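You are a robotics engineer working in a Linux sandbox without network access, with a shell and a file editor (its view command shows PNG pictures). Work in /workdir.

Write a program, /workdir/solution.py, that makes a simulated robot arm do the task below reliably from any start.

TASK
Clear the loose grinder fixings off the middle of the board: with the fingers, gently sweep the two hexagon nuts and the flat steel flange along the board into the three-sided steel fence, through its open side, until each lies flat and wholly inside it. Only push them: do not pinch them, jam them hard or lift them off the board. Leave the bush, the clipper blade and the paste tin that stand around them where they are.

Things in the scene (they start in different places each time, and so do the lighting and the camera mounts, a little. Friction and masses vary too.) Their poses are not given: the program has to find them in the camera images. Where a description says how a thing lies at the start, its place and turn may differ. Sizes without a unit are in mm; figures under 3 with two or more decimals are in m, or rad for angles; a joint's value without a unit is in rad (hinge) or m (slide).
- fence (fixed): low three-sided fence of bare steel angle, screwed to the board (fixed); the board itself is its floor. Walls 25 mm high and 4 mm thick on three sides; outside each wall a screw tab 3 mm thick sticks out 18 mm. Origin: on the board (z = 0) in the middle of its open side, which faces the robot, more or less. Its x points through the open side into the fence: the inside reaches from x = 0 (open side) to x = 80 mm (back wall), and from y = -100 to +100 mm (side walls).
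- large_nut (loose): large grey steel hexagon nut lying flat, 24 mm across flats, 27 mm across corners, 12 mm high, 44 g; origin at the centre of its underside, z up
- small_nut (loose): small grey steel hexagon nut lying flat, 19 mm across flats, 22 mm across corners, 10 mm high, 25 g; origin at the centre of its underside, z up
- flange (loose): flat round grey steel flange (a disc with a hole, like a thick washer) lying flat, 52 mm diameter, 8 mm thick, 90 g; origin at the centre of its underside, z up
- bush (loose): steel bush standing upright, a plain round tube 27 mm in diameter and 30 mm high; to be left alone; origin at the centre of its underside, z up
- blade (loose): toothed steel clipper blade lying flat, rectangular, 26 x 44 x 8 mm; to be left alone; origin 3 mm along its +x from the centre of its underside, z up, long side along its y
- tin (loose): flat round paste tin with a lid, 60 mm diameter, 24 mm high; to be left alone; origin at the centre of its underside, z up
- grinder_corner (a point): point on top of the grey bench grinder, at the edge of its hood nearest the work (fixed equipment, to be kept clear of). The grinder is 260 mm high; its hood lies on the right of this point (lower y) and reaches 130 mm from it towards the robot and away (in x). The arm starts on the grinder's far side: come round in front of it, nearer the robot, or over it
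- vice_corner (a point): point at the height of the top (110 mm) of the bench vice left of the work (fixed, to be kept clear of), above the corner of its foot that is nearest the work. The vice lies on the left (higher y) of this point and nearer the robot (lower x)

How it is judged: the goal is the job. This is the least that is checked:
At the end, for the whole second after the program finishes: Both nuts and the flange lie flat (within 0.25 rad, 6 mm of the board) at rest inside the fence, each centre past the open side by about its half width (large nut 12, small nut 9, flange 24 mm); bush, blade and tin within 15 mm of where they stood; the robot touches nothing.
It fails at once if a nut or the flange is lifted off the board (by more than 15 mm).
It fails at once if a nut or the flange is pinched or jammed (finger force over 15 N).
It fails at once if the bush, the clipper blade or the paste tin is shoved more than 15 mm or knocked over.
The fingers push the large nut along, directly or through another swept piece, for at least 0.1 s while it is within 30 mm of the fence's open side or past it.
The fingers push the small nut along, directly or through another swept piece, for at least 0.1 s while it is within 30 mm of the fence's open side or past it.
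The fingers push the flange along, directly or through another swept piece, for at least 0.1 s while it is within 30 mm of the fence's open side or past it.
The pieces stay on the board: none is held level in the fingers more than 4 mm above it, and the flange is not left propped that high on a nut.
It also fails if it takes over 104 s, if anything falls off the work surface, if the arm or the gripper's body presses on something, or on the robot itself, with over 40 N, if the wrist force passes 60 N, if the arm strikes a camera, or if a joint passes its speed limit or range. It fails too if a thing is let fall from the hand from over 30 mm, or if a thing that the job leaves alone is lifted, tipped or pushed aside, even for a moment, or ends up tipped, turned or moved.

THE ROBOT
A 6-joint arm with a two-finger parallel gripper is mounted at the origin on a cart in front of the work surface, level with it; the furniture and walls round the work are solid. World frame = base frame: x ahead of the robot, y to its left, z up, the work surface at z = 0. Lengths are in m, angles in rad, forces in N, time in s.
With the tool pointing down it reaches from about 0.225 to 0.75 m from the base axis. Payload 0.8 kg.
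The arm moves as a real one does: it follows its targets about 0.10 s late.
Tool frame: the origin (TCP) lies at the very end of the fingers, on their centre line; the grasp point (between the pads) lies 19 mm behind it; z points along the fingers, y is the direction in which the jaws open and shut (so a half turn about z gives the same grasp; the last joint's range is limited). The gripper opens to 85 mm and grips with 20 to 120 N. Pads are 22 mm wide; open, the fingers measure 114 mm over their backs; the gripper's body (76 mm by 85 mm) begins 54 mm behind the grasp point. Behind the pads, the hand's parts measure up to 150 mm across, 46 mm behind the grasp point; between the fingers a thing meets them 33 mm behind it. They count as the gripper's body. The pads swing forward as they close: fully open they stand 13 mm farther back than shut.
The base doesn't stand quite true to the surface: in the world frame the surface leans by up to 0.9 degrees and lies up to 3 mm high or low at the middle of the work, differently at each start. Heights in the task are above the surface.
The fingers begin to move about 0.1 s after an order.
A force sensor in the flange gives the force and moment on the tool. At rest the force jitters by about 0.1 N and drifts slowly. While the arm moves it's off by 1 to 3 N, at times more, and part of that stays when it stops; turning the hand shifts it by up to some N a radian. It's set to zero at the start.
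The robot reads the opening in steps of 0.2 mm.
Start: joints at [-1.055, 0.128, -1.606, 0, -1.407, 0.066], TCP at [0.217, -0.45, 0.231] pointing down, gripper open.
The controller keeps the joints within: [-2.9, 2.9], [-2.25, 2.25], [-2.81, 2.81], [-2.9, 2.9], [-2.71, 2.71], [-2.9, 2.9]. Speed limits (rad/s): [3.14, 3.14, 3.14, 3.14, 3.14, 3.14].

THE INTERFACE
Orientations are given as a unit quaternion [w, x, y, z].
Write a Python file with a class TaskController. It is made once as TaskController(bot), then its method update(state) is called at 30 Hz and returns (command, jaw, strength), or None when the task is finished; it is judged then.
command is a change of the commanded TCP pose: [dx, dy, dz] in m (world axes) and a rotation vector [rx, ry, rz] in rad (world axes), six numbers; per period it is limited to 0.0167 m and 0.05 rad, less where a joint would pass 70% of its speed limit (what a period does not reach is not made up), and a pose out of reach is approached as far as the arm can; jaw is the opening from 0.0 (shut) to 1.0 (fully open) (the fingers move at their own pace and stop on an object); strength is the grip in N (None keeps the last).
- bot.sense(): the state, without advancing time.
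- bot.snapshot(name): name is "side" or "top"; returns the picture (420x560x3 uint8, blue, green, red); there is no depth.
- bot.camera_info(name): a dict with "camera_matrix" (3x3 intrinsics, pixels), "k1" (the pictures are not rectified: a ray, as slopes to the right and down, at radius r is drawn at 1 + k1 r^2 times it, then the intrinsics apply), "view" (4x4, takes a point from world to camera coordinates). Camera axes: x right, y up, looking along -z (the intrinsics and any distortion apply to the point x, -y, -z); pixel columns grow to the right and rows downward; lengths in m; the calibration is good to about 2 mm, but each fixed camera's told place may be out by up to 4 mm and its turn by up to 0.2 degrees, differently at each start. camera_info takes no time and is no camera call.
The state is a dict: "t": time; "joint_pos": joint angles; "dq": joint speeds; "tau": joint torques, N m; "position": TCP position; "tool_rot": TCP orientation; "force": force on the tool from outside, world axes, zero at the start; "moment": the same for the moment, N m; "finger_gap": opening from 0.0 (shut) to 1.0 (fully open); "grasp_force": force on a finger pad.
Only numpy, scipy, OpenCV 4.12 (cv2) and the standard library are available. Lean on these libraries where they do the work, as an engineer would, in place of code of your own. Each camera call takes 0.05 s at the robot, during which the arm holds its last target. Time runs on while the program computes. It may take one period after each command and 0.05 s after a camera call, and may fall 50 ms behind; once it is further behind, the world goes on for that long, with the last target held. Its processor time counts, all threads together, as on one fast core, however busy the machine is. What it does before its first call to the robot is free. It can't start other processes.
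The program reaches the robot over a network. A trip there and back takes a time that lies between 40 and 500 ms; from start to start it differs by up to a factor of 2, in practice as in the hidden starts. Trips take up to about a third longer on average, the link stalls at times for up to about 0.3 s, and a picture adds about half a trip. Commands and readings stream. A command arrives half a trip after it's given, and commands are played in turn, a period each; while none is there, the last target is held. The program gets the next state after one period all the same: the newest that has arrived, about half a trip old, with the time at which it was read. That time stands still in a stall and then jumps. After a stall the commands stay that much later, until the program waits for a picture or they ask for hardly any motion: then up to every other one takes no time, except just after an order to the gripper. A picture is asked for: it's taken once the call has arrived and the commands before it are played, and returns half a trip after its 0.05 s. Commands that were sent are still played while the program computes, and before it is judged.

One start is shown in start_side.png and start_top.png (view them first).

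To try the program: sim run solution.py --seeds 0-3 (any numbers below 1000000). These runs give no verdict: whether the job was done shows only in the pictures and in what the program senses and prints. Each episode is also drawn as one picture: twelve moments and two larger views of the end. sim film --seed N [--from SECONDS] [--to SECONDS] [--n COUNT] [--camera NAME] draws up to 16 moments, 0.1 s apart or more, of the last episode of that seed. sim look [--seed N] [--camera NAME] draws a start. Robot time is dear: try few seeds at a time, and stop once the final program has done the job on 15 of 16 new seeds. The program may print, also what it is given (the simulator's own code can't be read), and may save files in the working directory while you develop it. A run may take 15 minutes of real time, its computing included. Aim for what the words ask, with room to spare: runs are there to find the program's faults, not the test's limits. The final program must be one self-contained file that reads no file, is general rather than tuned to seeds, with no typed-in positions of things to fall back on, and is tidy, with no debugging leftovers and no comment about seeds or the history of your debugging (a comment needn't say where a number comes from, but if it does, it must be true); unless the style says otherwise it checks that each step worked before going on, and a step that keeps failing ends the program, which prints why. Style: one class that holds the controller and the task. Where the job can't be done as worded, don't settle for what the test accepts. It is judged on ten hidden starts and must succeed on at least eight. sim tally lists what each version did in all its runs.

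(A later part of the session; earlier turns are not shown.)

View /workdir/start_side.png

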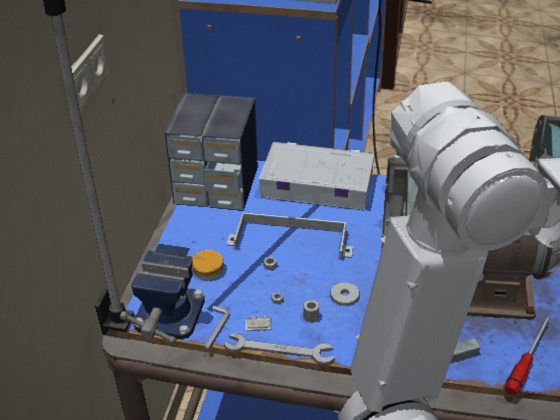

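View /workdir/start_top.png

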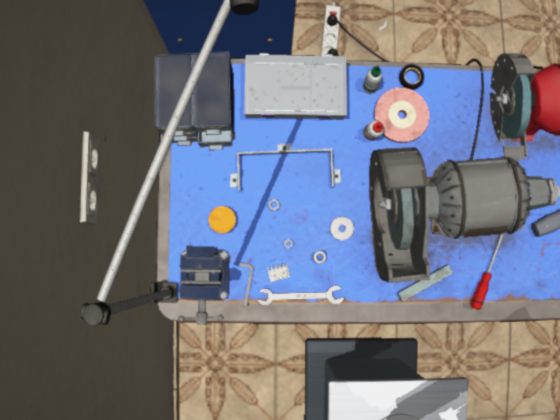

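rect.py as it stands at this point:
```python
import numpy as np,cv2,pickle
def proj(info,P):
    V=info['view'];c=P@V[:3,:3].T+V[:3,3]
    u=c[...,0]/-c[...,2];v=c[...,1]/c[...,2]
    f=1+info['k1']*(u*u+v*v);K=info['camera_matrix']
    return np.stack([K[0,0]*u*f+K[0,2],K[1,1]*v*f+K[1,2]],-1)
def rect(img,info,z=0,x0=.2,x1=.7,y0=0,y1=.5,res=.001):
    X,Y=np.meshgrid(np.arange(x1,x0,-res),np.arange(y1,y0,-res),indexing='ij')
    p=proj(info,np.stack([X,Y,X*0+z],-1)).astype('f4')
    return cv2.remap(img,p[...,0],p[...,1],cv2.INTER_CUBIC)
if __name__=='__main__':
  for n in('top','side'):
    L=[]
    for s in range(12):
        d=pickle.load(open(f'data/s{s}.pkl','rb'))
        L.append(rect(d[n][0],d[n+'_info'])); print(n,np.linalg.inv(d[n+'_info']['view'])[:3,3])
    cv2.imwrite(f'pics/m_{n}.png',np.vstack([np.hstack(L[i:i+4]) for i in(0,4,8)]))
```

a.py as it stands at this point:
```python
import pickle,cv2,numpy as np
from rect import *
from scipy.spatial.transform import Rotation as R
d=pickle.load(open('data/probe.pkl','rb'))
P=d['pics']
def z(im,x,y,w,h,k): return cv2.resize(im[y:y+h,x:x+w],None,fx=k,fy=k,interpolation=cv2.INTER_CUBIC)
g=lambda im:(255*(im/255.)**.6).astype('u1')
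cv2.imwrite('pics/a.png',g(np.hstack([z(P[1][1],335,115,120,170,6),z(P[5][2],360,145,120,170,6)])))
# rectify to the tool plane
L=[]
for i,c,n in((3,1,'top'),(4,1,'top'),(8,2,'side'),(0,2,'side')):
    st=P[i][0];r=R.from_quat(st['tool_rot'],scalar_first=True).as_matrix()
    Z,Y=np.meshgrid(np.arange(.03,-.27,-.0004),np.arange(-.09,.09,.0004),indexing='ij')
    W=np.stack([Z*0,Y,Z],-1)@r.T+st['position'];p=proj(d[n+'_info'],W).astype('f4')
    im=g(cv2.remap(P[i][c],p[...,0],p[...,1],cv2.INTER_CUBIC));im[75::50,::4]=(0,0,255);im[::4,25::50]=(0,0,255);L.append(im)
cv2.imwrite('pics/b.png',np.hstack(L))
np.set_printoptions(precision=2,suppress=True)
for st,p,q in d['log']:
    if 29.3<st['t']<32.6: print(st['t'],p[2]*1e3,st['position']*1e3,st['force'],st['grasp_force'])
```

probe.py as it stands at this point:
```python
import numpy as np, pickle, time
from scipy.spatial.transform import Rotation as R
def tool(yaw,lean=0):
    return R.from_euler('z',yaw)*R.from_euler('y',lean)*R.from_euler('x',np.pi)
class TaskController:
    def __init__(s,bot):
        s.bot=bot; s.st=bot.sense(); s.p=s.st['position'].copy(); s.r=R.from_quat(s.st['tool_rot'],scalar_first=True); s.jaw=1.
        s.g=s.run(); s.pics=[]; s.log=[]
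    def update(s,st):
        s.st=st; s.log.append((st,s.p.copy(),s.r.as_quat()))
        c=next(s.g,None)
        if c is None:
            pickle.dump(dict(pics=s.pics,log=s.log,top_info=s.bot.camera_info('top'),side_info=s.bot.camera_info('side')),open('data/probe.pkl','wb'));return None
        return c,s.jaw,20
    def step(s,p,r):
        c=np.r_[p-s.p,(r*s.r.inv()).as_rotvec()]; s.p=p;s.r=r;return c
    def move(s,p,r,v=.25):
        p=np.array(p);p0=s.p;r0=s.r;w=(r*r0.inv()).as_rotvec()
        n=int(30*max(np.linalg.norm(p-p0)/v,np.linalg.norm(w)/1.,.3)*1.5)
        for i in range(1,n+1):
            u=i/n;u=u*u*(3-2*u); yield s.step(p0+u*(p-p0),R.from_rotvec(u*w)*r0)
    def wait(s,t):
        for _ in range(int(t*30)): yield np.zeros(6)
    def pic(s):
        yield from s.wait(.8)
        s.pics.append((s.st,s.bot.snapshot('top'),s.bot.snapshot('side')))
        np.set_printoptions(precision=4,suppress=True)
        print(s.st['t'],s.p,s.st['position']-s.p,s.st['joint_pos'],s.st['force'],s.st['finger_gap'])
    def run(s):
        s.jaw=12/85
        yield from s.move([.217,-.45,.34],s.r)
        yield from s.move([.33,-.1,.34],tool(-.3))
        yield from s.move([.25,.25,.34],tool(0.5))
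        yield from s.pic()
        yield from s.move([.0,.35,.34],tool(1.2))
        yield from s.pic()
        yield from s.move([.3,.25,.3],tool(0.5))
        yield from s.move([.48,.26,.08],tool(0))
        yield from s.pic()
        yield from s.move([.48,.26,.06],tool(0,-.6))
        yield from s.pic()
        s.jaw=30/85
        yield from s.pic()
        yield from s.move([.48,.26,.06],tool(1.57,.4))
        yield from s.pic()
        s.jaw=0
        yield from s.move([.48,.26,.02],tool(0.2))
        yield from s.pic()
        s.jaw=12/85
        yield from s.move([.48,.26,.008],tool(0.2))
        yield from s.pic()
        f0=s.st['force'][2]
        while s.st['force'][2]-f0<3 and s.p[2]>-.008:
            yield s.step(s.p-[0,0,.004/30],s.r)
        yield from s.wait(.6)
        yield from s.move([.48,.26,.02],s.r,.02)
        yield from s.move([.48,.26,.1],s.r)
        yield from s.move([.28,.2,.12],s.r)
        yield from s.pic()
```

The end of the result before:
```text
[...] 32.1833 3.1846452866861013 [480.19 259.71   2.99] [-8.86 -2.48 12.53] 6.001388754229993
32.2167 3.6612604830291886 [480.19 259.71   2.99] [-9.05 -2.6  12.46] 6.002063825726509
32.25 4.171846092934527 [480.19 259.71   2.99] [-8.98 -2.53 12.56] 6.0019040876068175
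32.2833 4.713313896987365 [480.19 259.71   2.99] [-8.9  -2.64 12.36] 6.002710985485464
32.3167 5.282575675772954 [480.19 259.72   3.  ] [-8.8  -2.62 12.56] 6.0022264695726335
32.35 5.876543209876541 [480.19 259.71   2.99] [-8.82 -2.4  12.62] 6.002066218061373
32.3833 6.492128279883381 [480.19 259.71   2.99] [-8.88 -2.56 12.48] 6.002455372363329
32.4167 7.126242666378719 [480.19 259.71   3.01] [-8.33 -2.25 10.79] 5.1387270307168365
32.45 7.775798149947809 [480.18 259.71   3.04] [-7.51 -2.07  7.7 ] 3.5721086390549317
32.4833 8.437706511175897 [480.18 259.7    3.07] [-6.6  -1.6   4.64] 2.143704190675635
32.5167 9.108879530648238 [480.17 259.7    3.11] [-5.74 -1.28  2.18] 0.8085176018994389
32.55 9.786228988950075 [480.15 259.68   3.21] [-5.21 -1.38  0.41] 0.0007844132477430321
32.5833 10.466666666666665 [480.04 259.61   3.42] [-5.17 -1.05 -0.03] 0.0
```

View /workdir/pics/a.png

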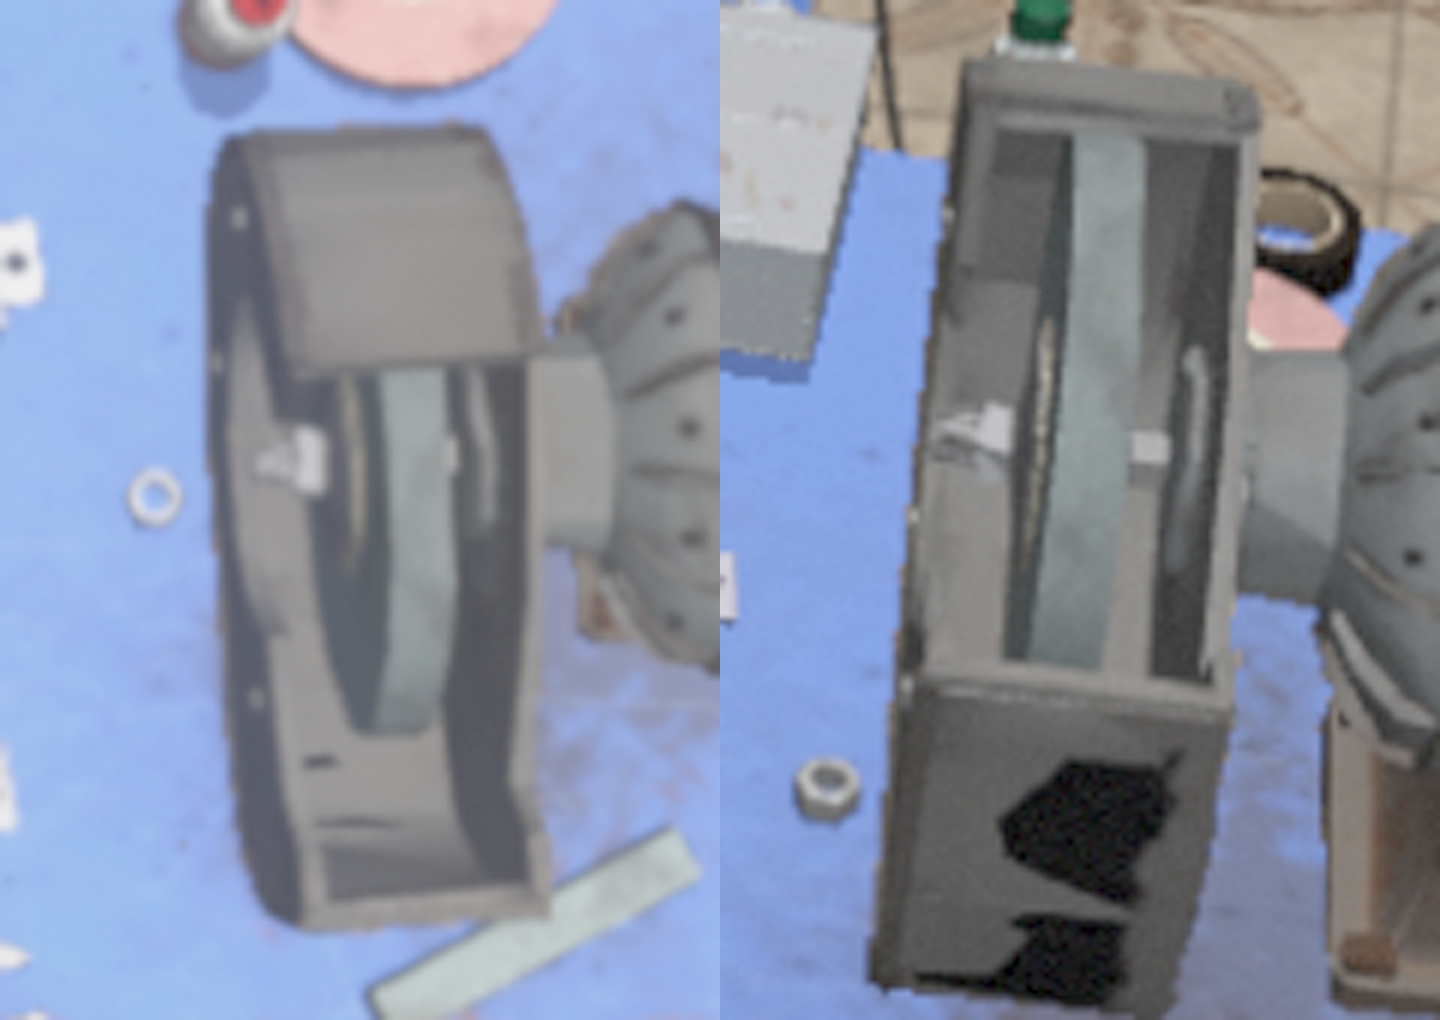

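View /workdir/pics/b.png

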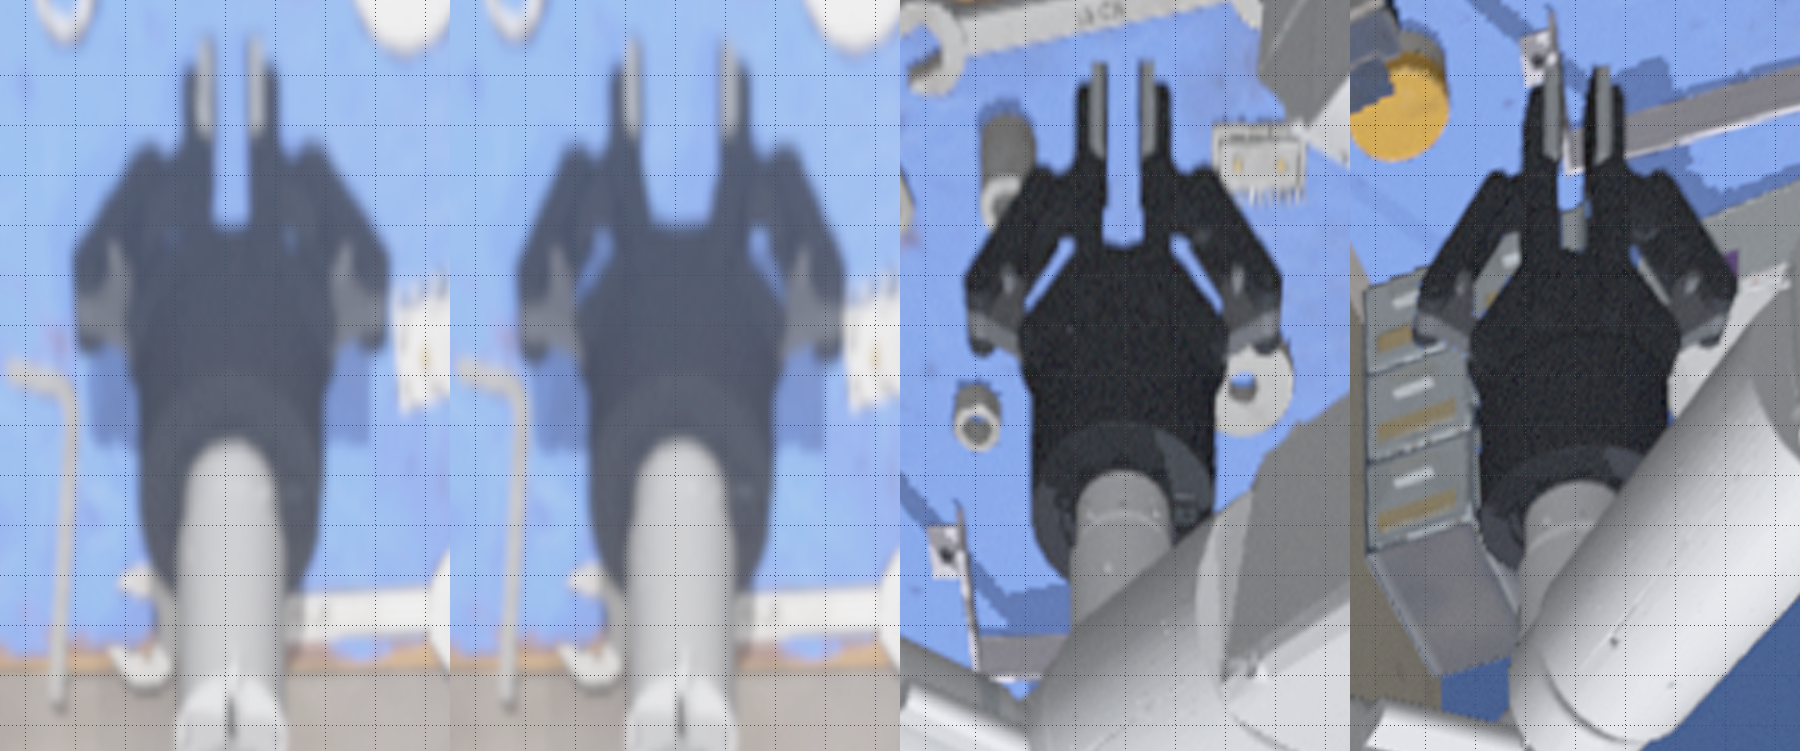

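```bash
cd /workdir; cat > tri.py <<'E'
import pickle,cv2,numpy as np
from rect import *
from scipy.optimize import least_squares as ls
d=pickle.load(open('data/probe.pkl','rb'))
for n,a,b in[('topL',(295,378),(962,100)),('topR',(535,358),(1258,128)),('chuteL',(303,925),(915,690)),('chuteR',(548,912),(1232,715)),('chuteBot',(262,900),(872,980)),('shaft',(258,462),(940,422)),('screw1',(257,697),(905,685)),('screw2',(217,362),(912,518)),('screw3',(238,215),(947,213))]:
    a=np.array([335,115])+np.array(a)/6-.42;b=np.array([240,145])+np.array(b)/6-.42
    r=ls(lambda P:np.r_[proj(d['top_info'],P)-a,proj(d['side_info'],P)-b],[.5,0,.1]);print(n,r.x.round(3),r.fun.round(1))
L=[]
for z in(0,.04):
    im=rect(d['pics'][1][1],d['top_info'],z,.3,.75,-.1,.2,.0005);im[::100,::3]=(0,0,255);im[::3,::100]=(0,0,255);L.append(im)
# hood face seen from the top camera
Z,X=np.meshgrid(np.arange(.4,-.05,-.0005),np.arange(.3,.75,.0005),indexing='ij')
p=proj(d['top_info'],np.stack([X,.072+(X-.53)*.05,Z],-1)).astype('f4')
im=cv2.remap(d['pics'][1][1],p[...,0],p[...,1],cv2.INTER_CUBIC);im=(255*(im/255.)**.6).astype('u1');im[::100,::3]=(0,0,255);im[::3,::100]=(0,0,255)
cv2.imwrite('pics/a.png',np.hstack([l[:900] for l in L+[im]]))
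E
python3 tri.py
```

View /workdir/pics/a.png

```text
topL [0.552 0.079 0.264] [-1.7  0.2  1.5 -0.1]
topR [ 0.561 -0.     0.263] [ 0.4 -0.  -0.3  0. ]
chuteL [0.382 0.064 0.203] [-1.5  0.2  1.2 -0.1]
chuteR [ 0.388 -0.016  0.207] [-0.8  0.1  0.7 -0. ]
chuteBot [0.385 0.064 0.088] [-2.2  0.3  1.8 -0.1]
shaft [0.533 0.074 0.163] [-0.5  0.1  0.4 -0. ]
screw1 [0.456 0.07  0.132] [-1.   0.1  0.8 -0. ]
screw2 [0.572 0.08  0.089] [-0.8  0.1  0.7 -0. ]
screw3 [0.613 0.084 0.175] [-0.5  0.1  0.5 -0. ]
```

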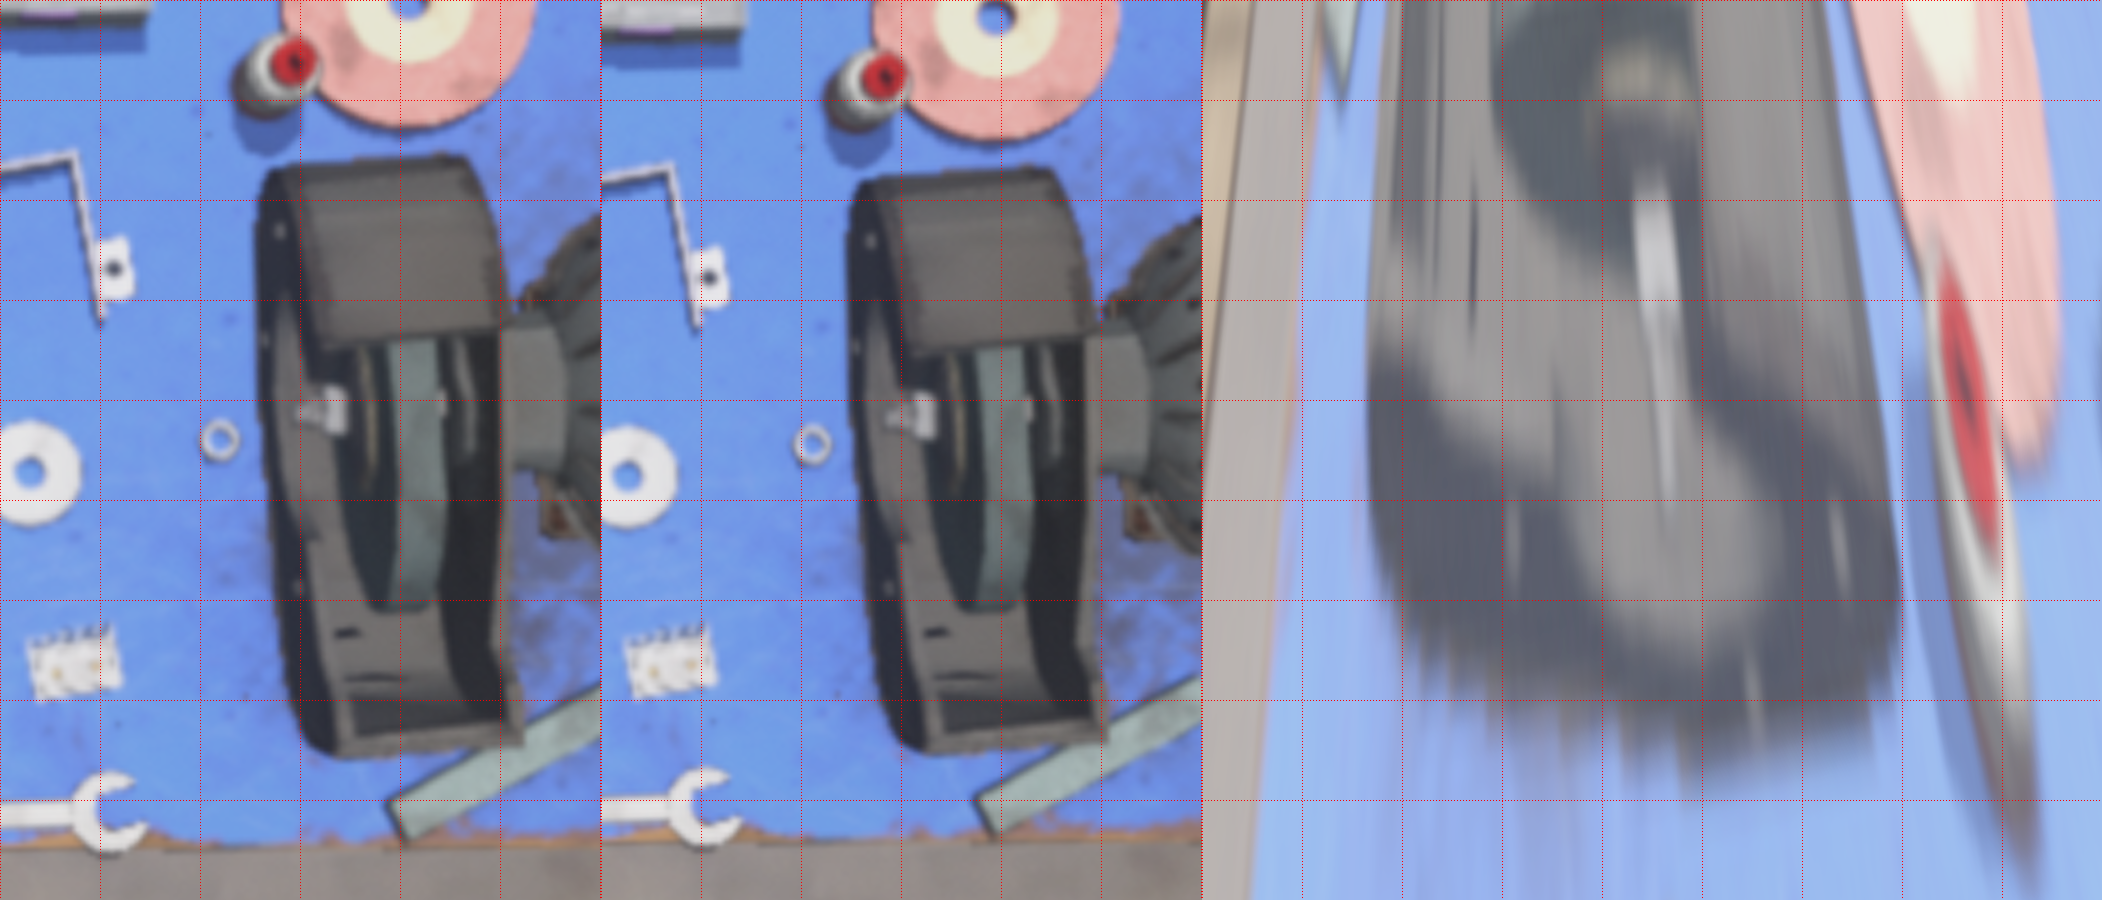

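```bash
cd /workdir; cat > a.py <<'E'
from rect import *
A=[];B=[]
for s in range(12):
    d=pickle.load(open(f'data/s{s}.pkl','rb'))
    im=rect(d['top'][0],d['top_info'],0.01,.3,.76,0,.5).astype('f4')
    m=np.median(im[100:350,130:400].reshape(-1,3),0);print(s,m,im[340,60],im[330,100])
    r=im[...,2]/(im[...,0]+1);r0=m[2]/m[0]
    A.append(np.clip((r-r0)/(1-r0)*200+40,0,255).astype('u1'))
    B.append(cv2.applyColorMap(np.clip((im[...,0]-im[...,2])/(m[0]-m[2])*255,0,255).astype('u1'),cv2.COLORMAP_JET))
for n,L in(('a',A),('b',B)):cv2.imwrite(f'pics/{n}.png',np.vstack([np.hstack(L[i:i+4]) for i in(0,4,8)]))
E
python3 a.py
```

View /workdir/pics/a.png

View /workdir/pics/b.png

```text
0 [233. 154. 113.] [107.  91.  84.] [187. 190. 191.]
1 [229. 153. 114.] [98. 83. 78.] [190. 201. 202.]
2 [243. 171. 127.] [116.  94.  87.] [184. 187. 189.]
3 [241. 161. 118.] [114. 100.  97.] [112.  96.  91.]
4 [246. 185. 136.] [94. 70. 60.] [133. 131. 130.]
5 [245. 178. 134.] [104.  89.  84.] [146. 143. 142.]
6 [231. 158. 115.] [97. 80. 77.] [116. 103. 101.]
7 [234. 152. 110.] [96. 83. 81.] [132. 133. 134.]
8 [246. 184. 141.] [110.  94.  89.] [144. 137. 136.]
9 [247. 178. 132.] [99. 77. 69.] [139. 141. 142.]
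10 [237. 159. 119.] [125. 108. 106.] [213. 207. 205.]
11 [236. 156. 114.] [104.  78.  67.] [109.  91.  85.]
```

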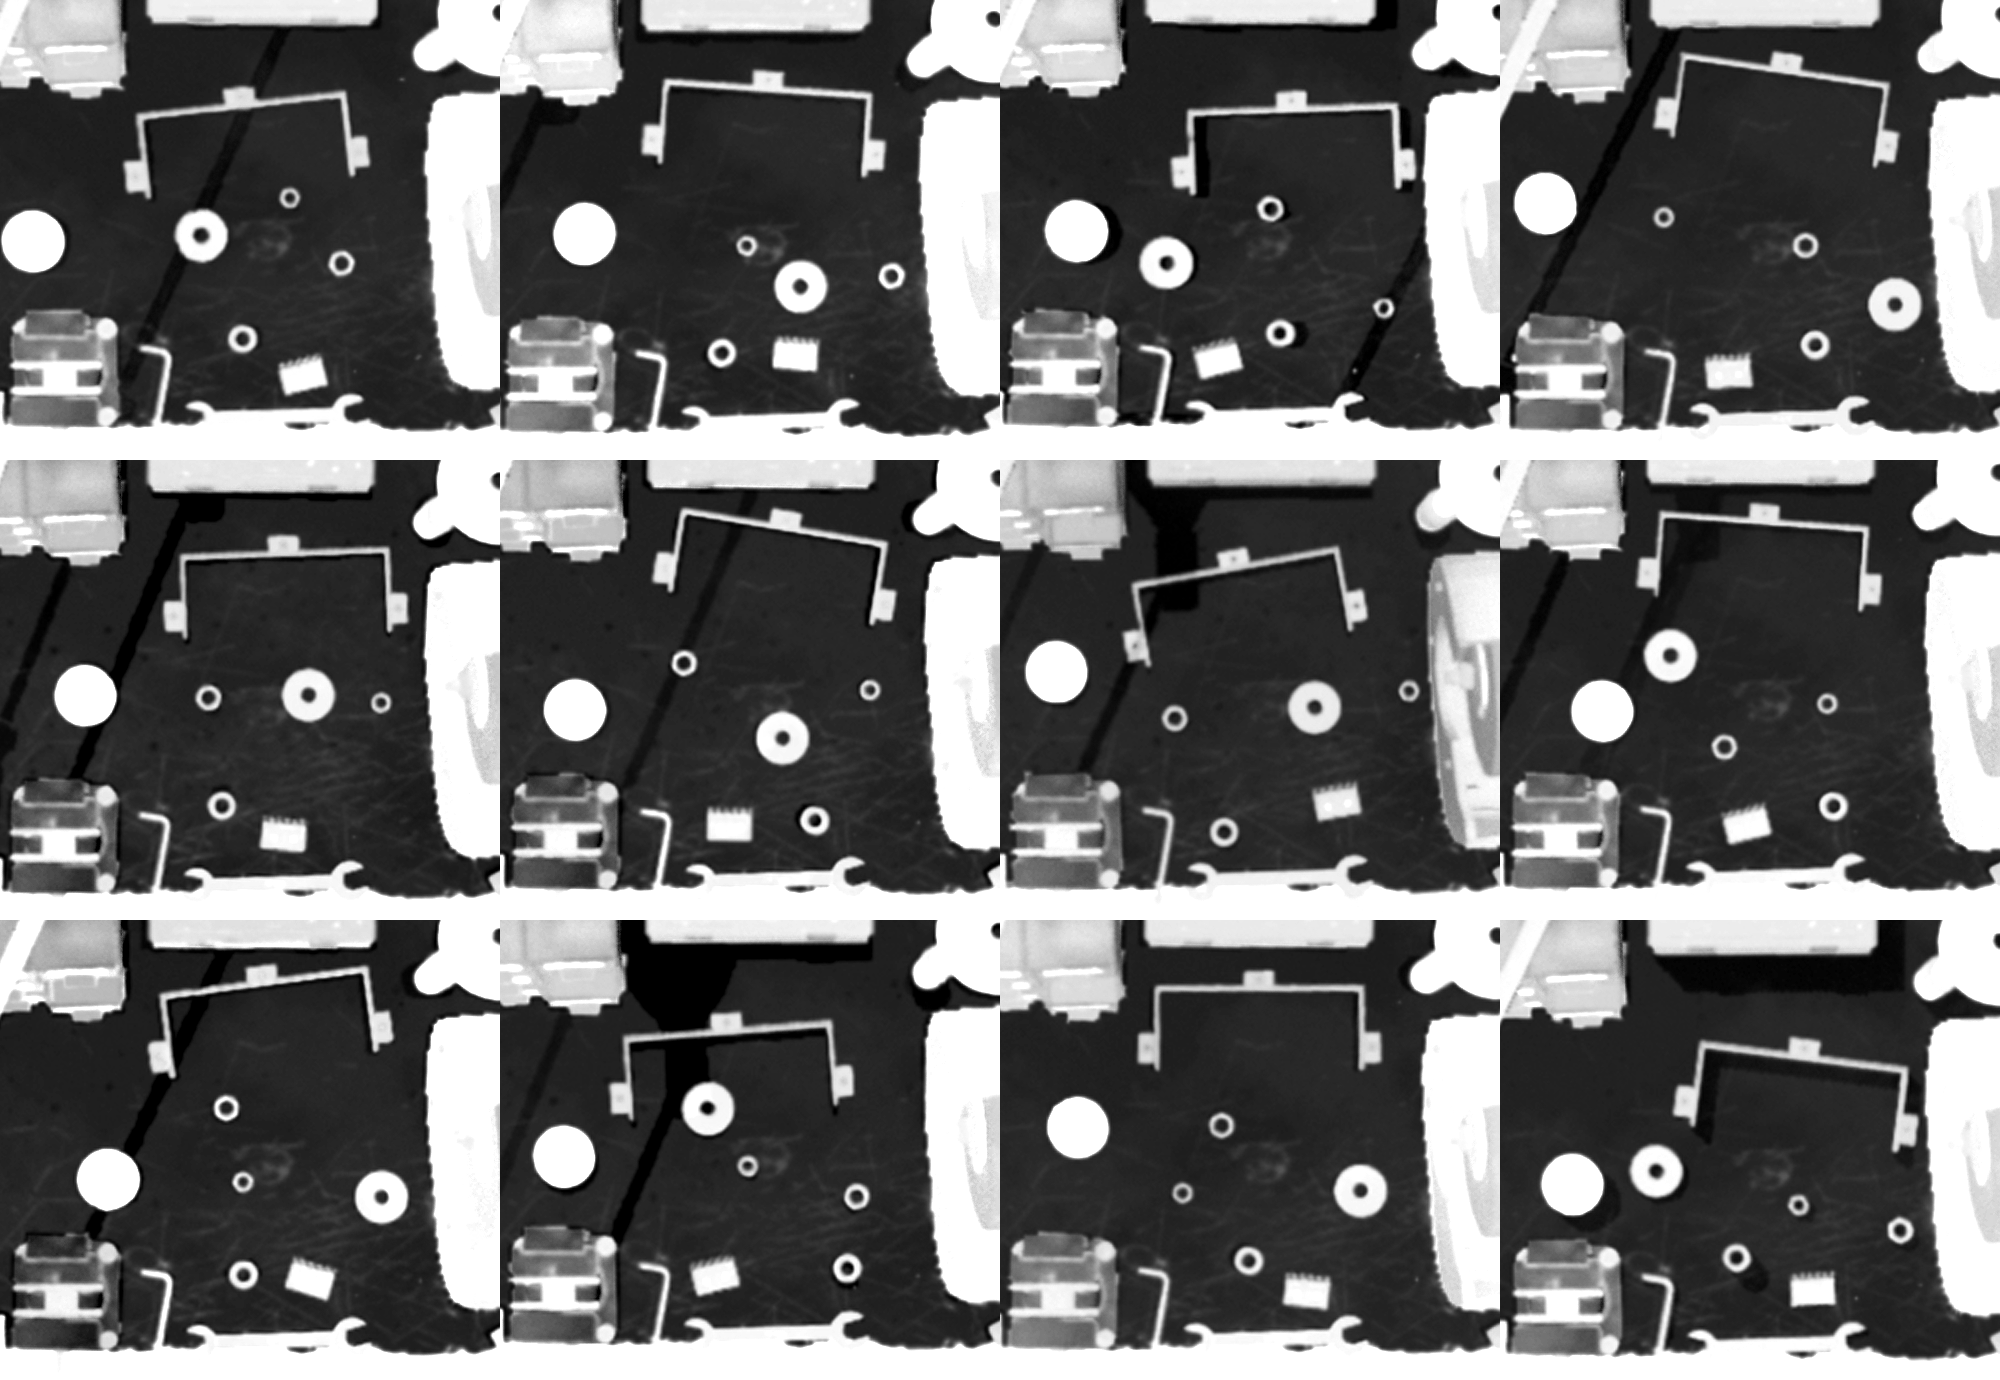

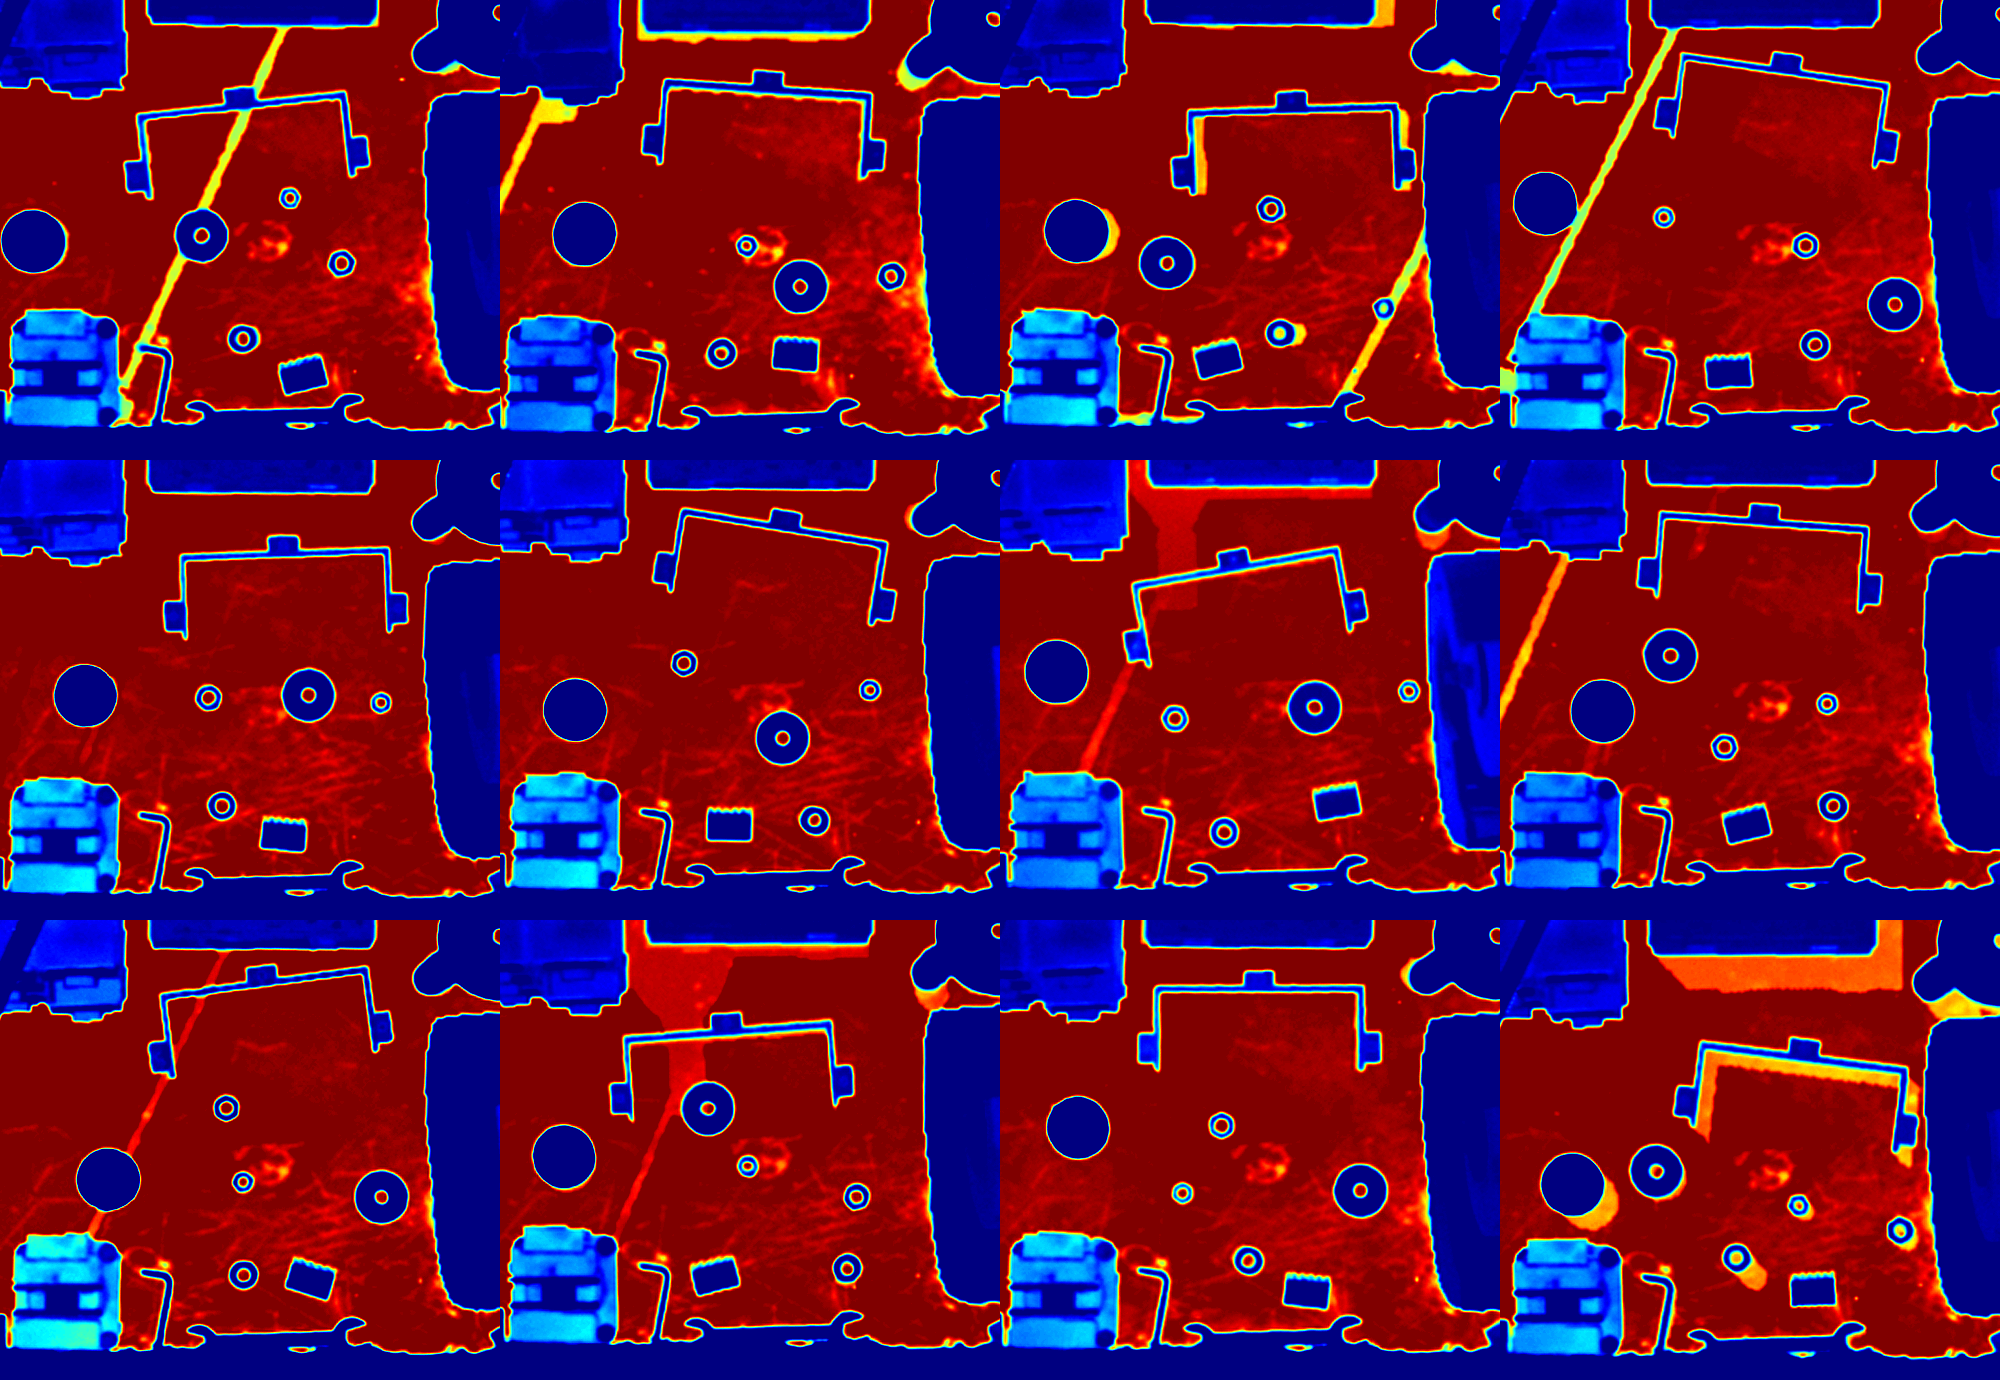

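```bash
cd /workdir; python3 - <<'E'
s=open('probe.py').read()
s=s[:s.index('    def run(s):')].replace('probe.pkl','probe2.pkl')+'''
    def feel(s,d,v,maxd,tag):
        d=np.array(d,float);yield from s.wait(.6);p0=s.p.copy();H=[]
        while np.linalg.norm(s.p-p0)<maxd:
            H.append(s.st['force']@-d)
            if H[-1]-np.median(H[-25:])>1.3:break
            yield s.step(s.p+d*v/30,s.r)
        else: tag+=' NO CONTACT'
        print(tag,round(s.st['t'],1),(s.st['position']*1e3).round(1),s.st['joint_pos'].round(2),s.st['grasp_force'])
        s.hit=s.st['position'].copy()
        yield from s.move(s.hit-d*.003,s.r)
    def run(s):
        s.jaw=14/85
        yield from s.move([.27,0,.28],tool(0),.4)
        yield from s.move([.3,.22,.15],tool(0),.4)
        yield from s.move([.56,.24,.06],tool(0,-.5),.4)
        yield from s.pic()
        yield from s.move([.56,.24,.06],tool(1.65,.3),.4)
        yield from s.move([.54,.125,.05],s.r,.4)
        yield from s.move([.54,.125,.008],tool(1.65,0))
        yield from s.feel([0,0,-1],.005,.015,'board 0');z0=s.hit[2]
        yield from s.move([.54,.115,z0+.012],tool(1.65,.7))
        yield from s.feel([0,0,-1],.005,.015,'board .7')
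        for x,l,y,h in((.54,.7,.08,.003),(.54,.7,.08,.015),(.54,.85,.072,.015),(.54,.35,.1,.003),(.46,.7,.078,.015)):
            z=z0+h+.011*np.sin(l)
            yield from s.move([s.p[0],max(y,s.p[1])+.003,z],s.r)
            yield from s.move([x,y,z],tool(1.65,l),.1)
            yield from s.feel([0,-1,0],.006,.028,f'hood {x} {l} {h}')
            if l==.85 or x<.5: yield from s.pic()
        yield from s.move([.46,.12,.05],s.r)
'''
open('probe2.py','w').write(s)
E
sim run probe2.py --seeds 7; python3 -c "
import pickle,cv2,numpy as np
from rect import *
d=pickle.load(open('data/probe2.pkl','rb'))
cv2.imwrite('pics/a.png',np.vstack([np.hstack([p[k] for p in d['pics']]) for k in(1,2)]))
im=rect(d['pics'][0][1],d['top_info'],0,.3,.7,0,.15).astype('f4');b=im[...,0]-im[...,2]
for x in range(380,680,20):print(x,150-20-np.argmax(b[700-x,20:]<55) if x<600 else 150-50-np.argmax(b[700-x,50:]<55))
"
```

View /workdir/pics/a.png

```text
seed 7: ran (45.87 s)
  peaks (forces smoothed over 0.04 s; joint_speed as a share of its limit): {'wrist_N': 14.26, 'joint_speed': 0.4}
  printed:
    4.35 [0.56 0.24 0.06] [ 0.0004 -0.0006  0.0012] [ 0.5786  0.2963 -1.9511 -0.5474 -0.5296  1.0056] [-3.4914  1.2069 -0.2223] 0.16393442622950818
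    board 0 11.3 [540.2 124.7   0.4] [ 0.29  0.51 -1.67  0.   -0.96 -1.36] 1.921530085382983
    board .7 15.2 [540.2 114.7   5.6] [ 0.57  0.74 -1.55 -0.63 -1.3  -0.76] 0.9003202661006071
    hood 0.54 0.7 0.003 20.9 [540.2  59.6  10.9] [ 0.49  0.67 -1.64 -0.67 -1.23 -0.8 ] 0.6364582880632952
    hood 0.54 0.7 0.015 24.8 [540.2  69.8  22.9] [ 0.51  0.66 -1.63 -0.66 -1.26 -0.8 ] 0.49504098133184016
    hood 0.54 0.85 0.015 27.9 [540.2  67.2  24. ] [ 0.55  0.74 -1.59 -0.75 -1.36 -0.72] 0.6163748176186346
    29.1083 [0.5402 0.0702 0.024 ] [ 0.     -0.0005  0.0006] [ 0.5512  0.7391 -1.5859 -0.7519 -1.3662 -0.7247] [-4.5929  0.1558 -0.6238] 0.16393442622950818
    hood 0.54 0.35 0.003 NO CONTACT 36.4 [540.1  73.7   7.6] [ 0.37  0.54 -1.69 -0.39 -1.05 -1.06] 0.0
    hood 0.46 0.7 0.015 41.6 [460.1  64.3  22.9] [ 0.57  0.5  -1.87 -0.65 -1.22 -0.71] 0.4352565042790957
    42.8667 [0.4601 0.0673 0.0229] [ 0.0001 -0.0004  0.0005] [ 0.5775  0.5074 -1.8639 -0.6436 -1.229  -0.7064] [-5.0064 -0.6942 -0.3801] 0.16393442622950818
seed 7 drawn, picture: /workdir/pics/film_14_7.png
1 run
380 48
400 58
420 62
440 63
460 66
480 68
500 68
520 70
540 71
560 73
580 75
600 74
620 74
640 71
660 66
```

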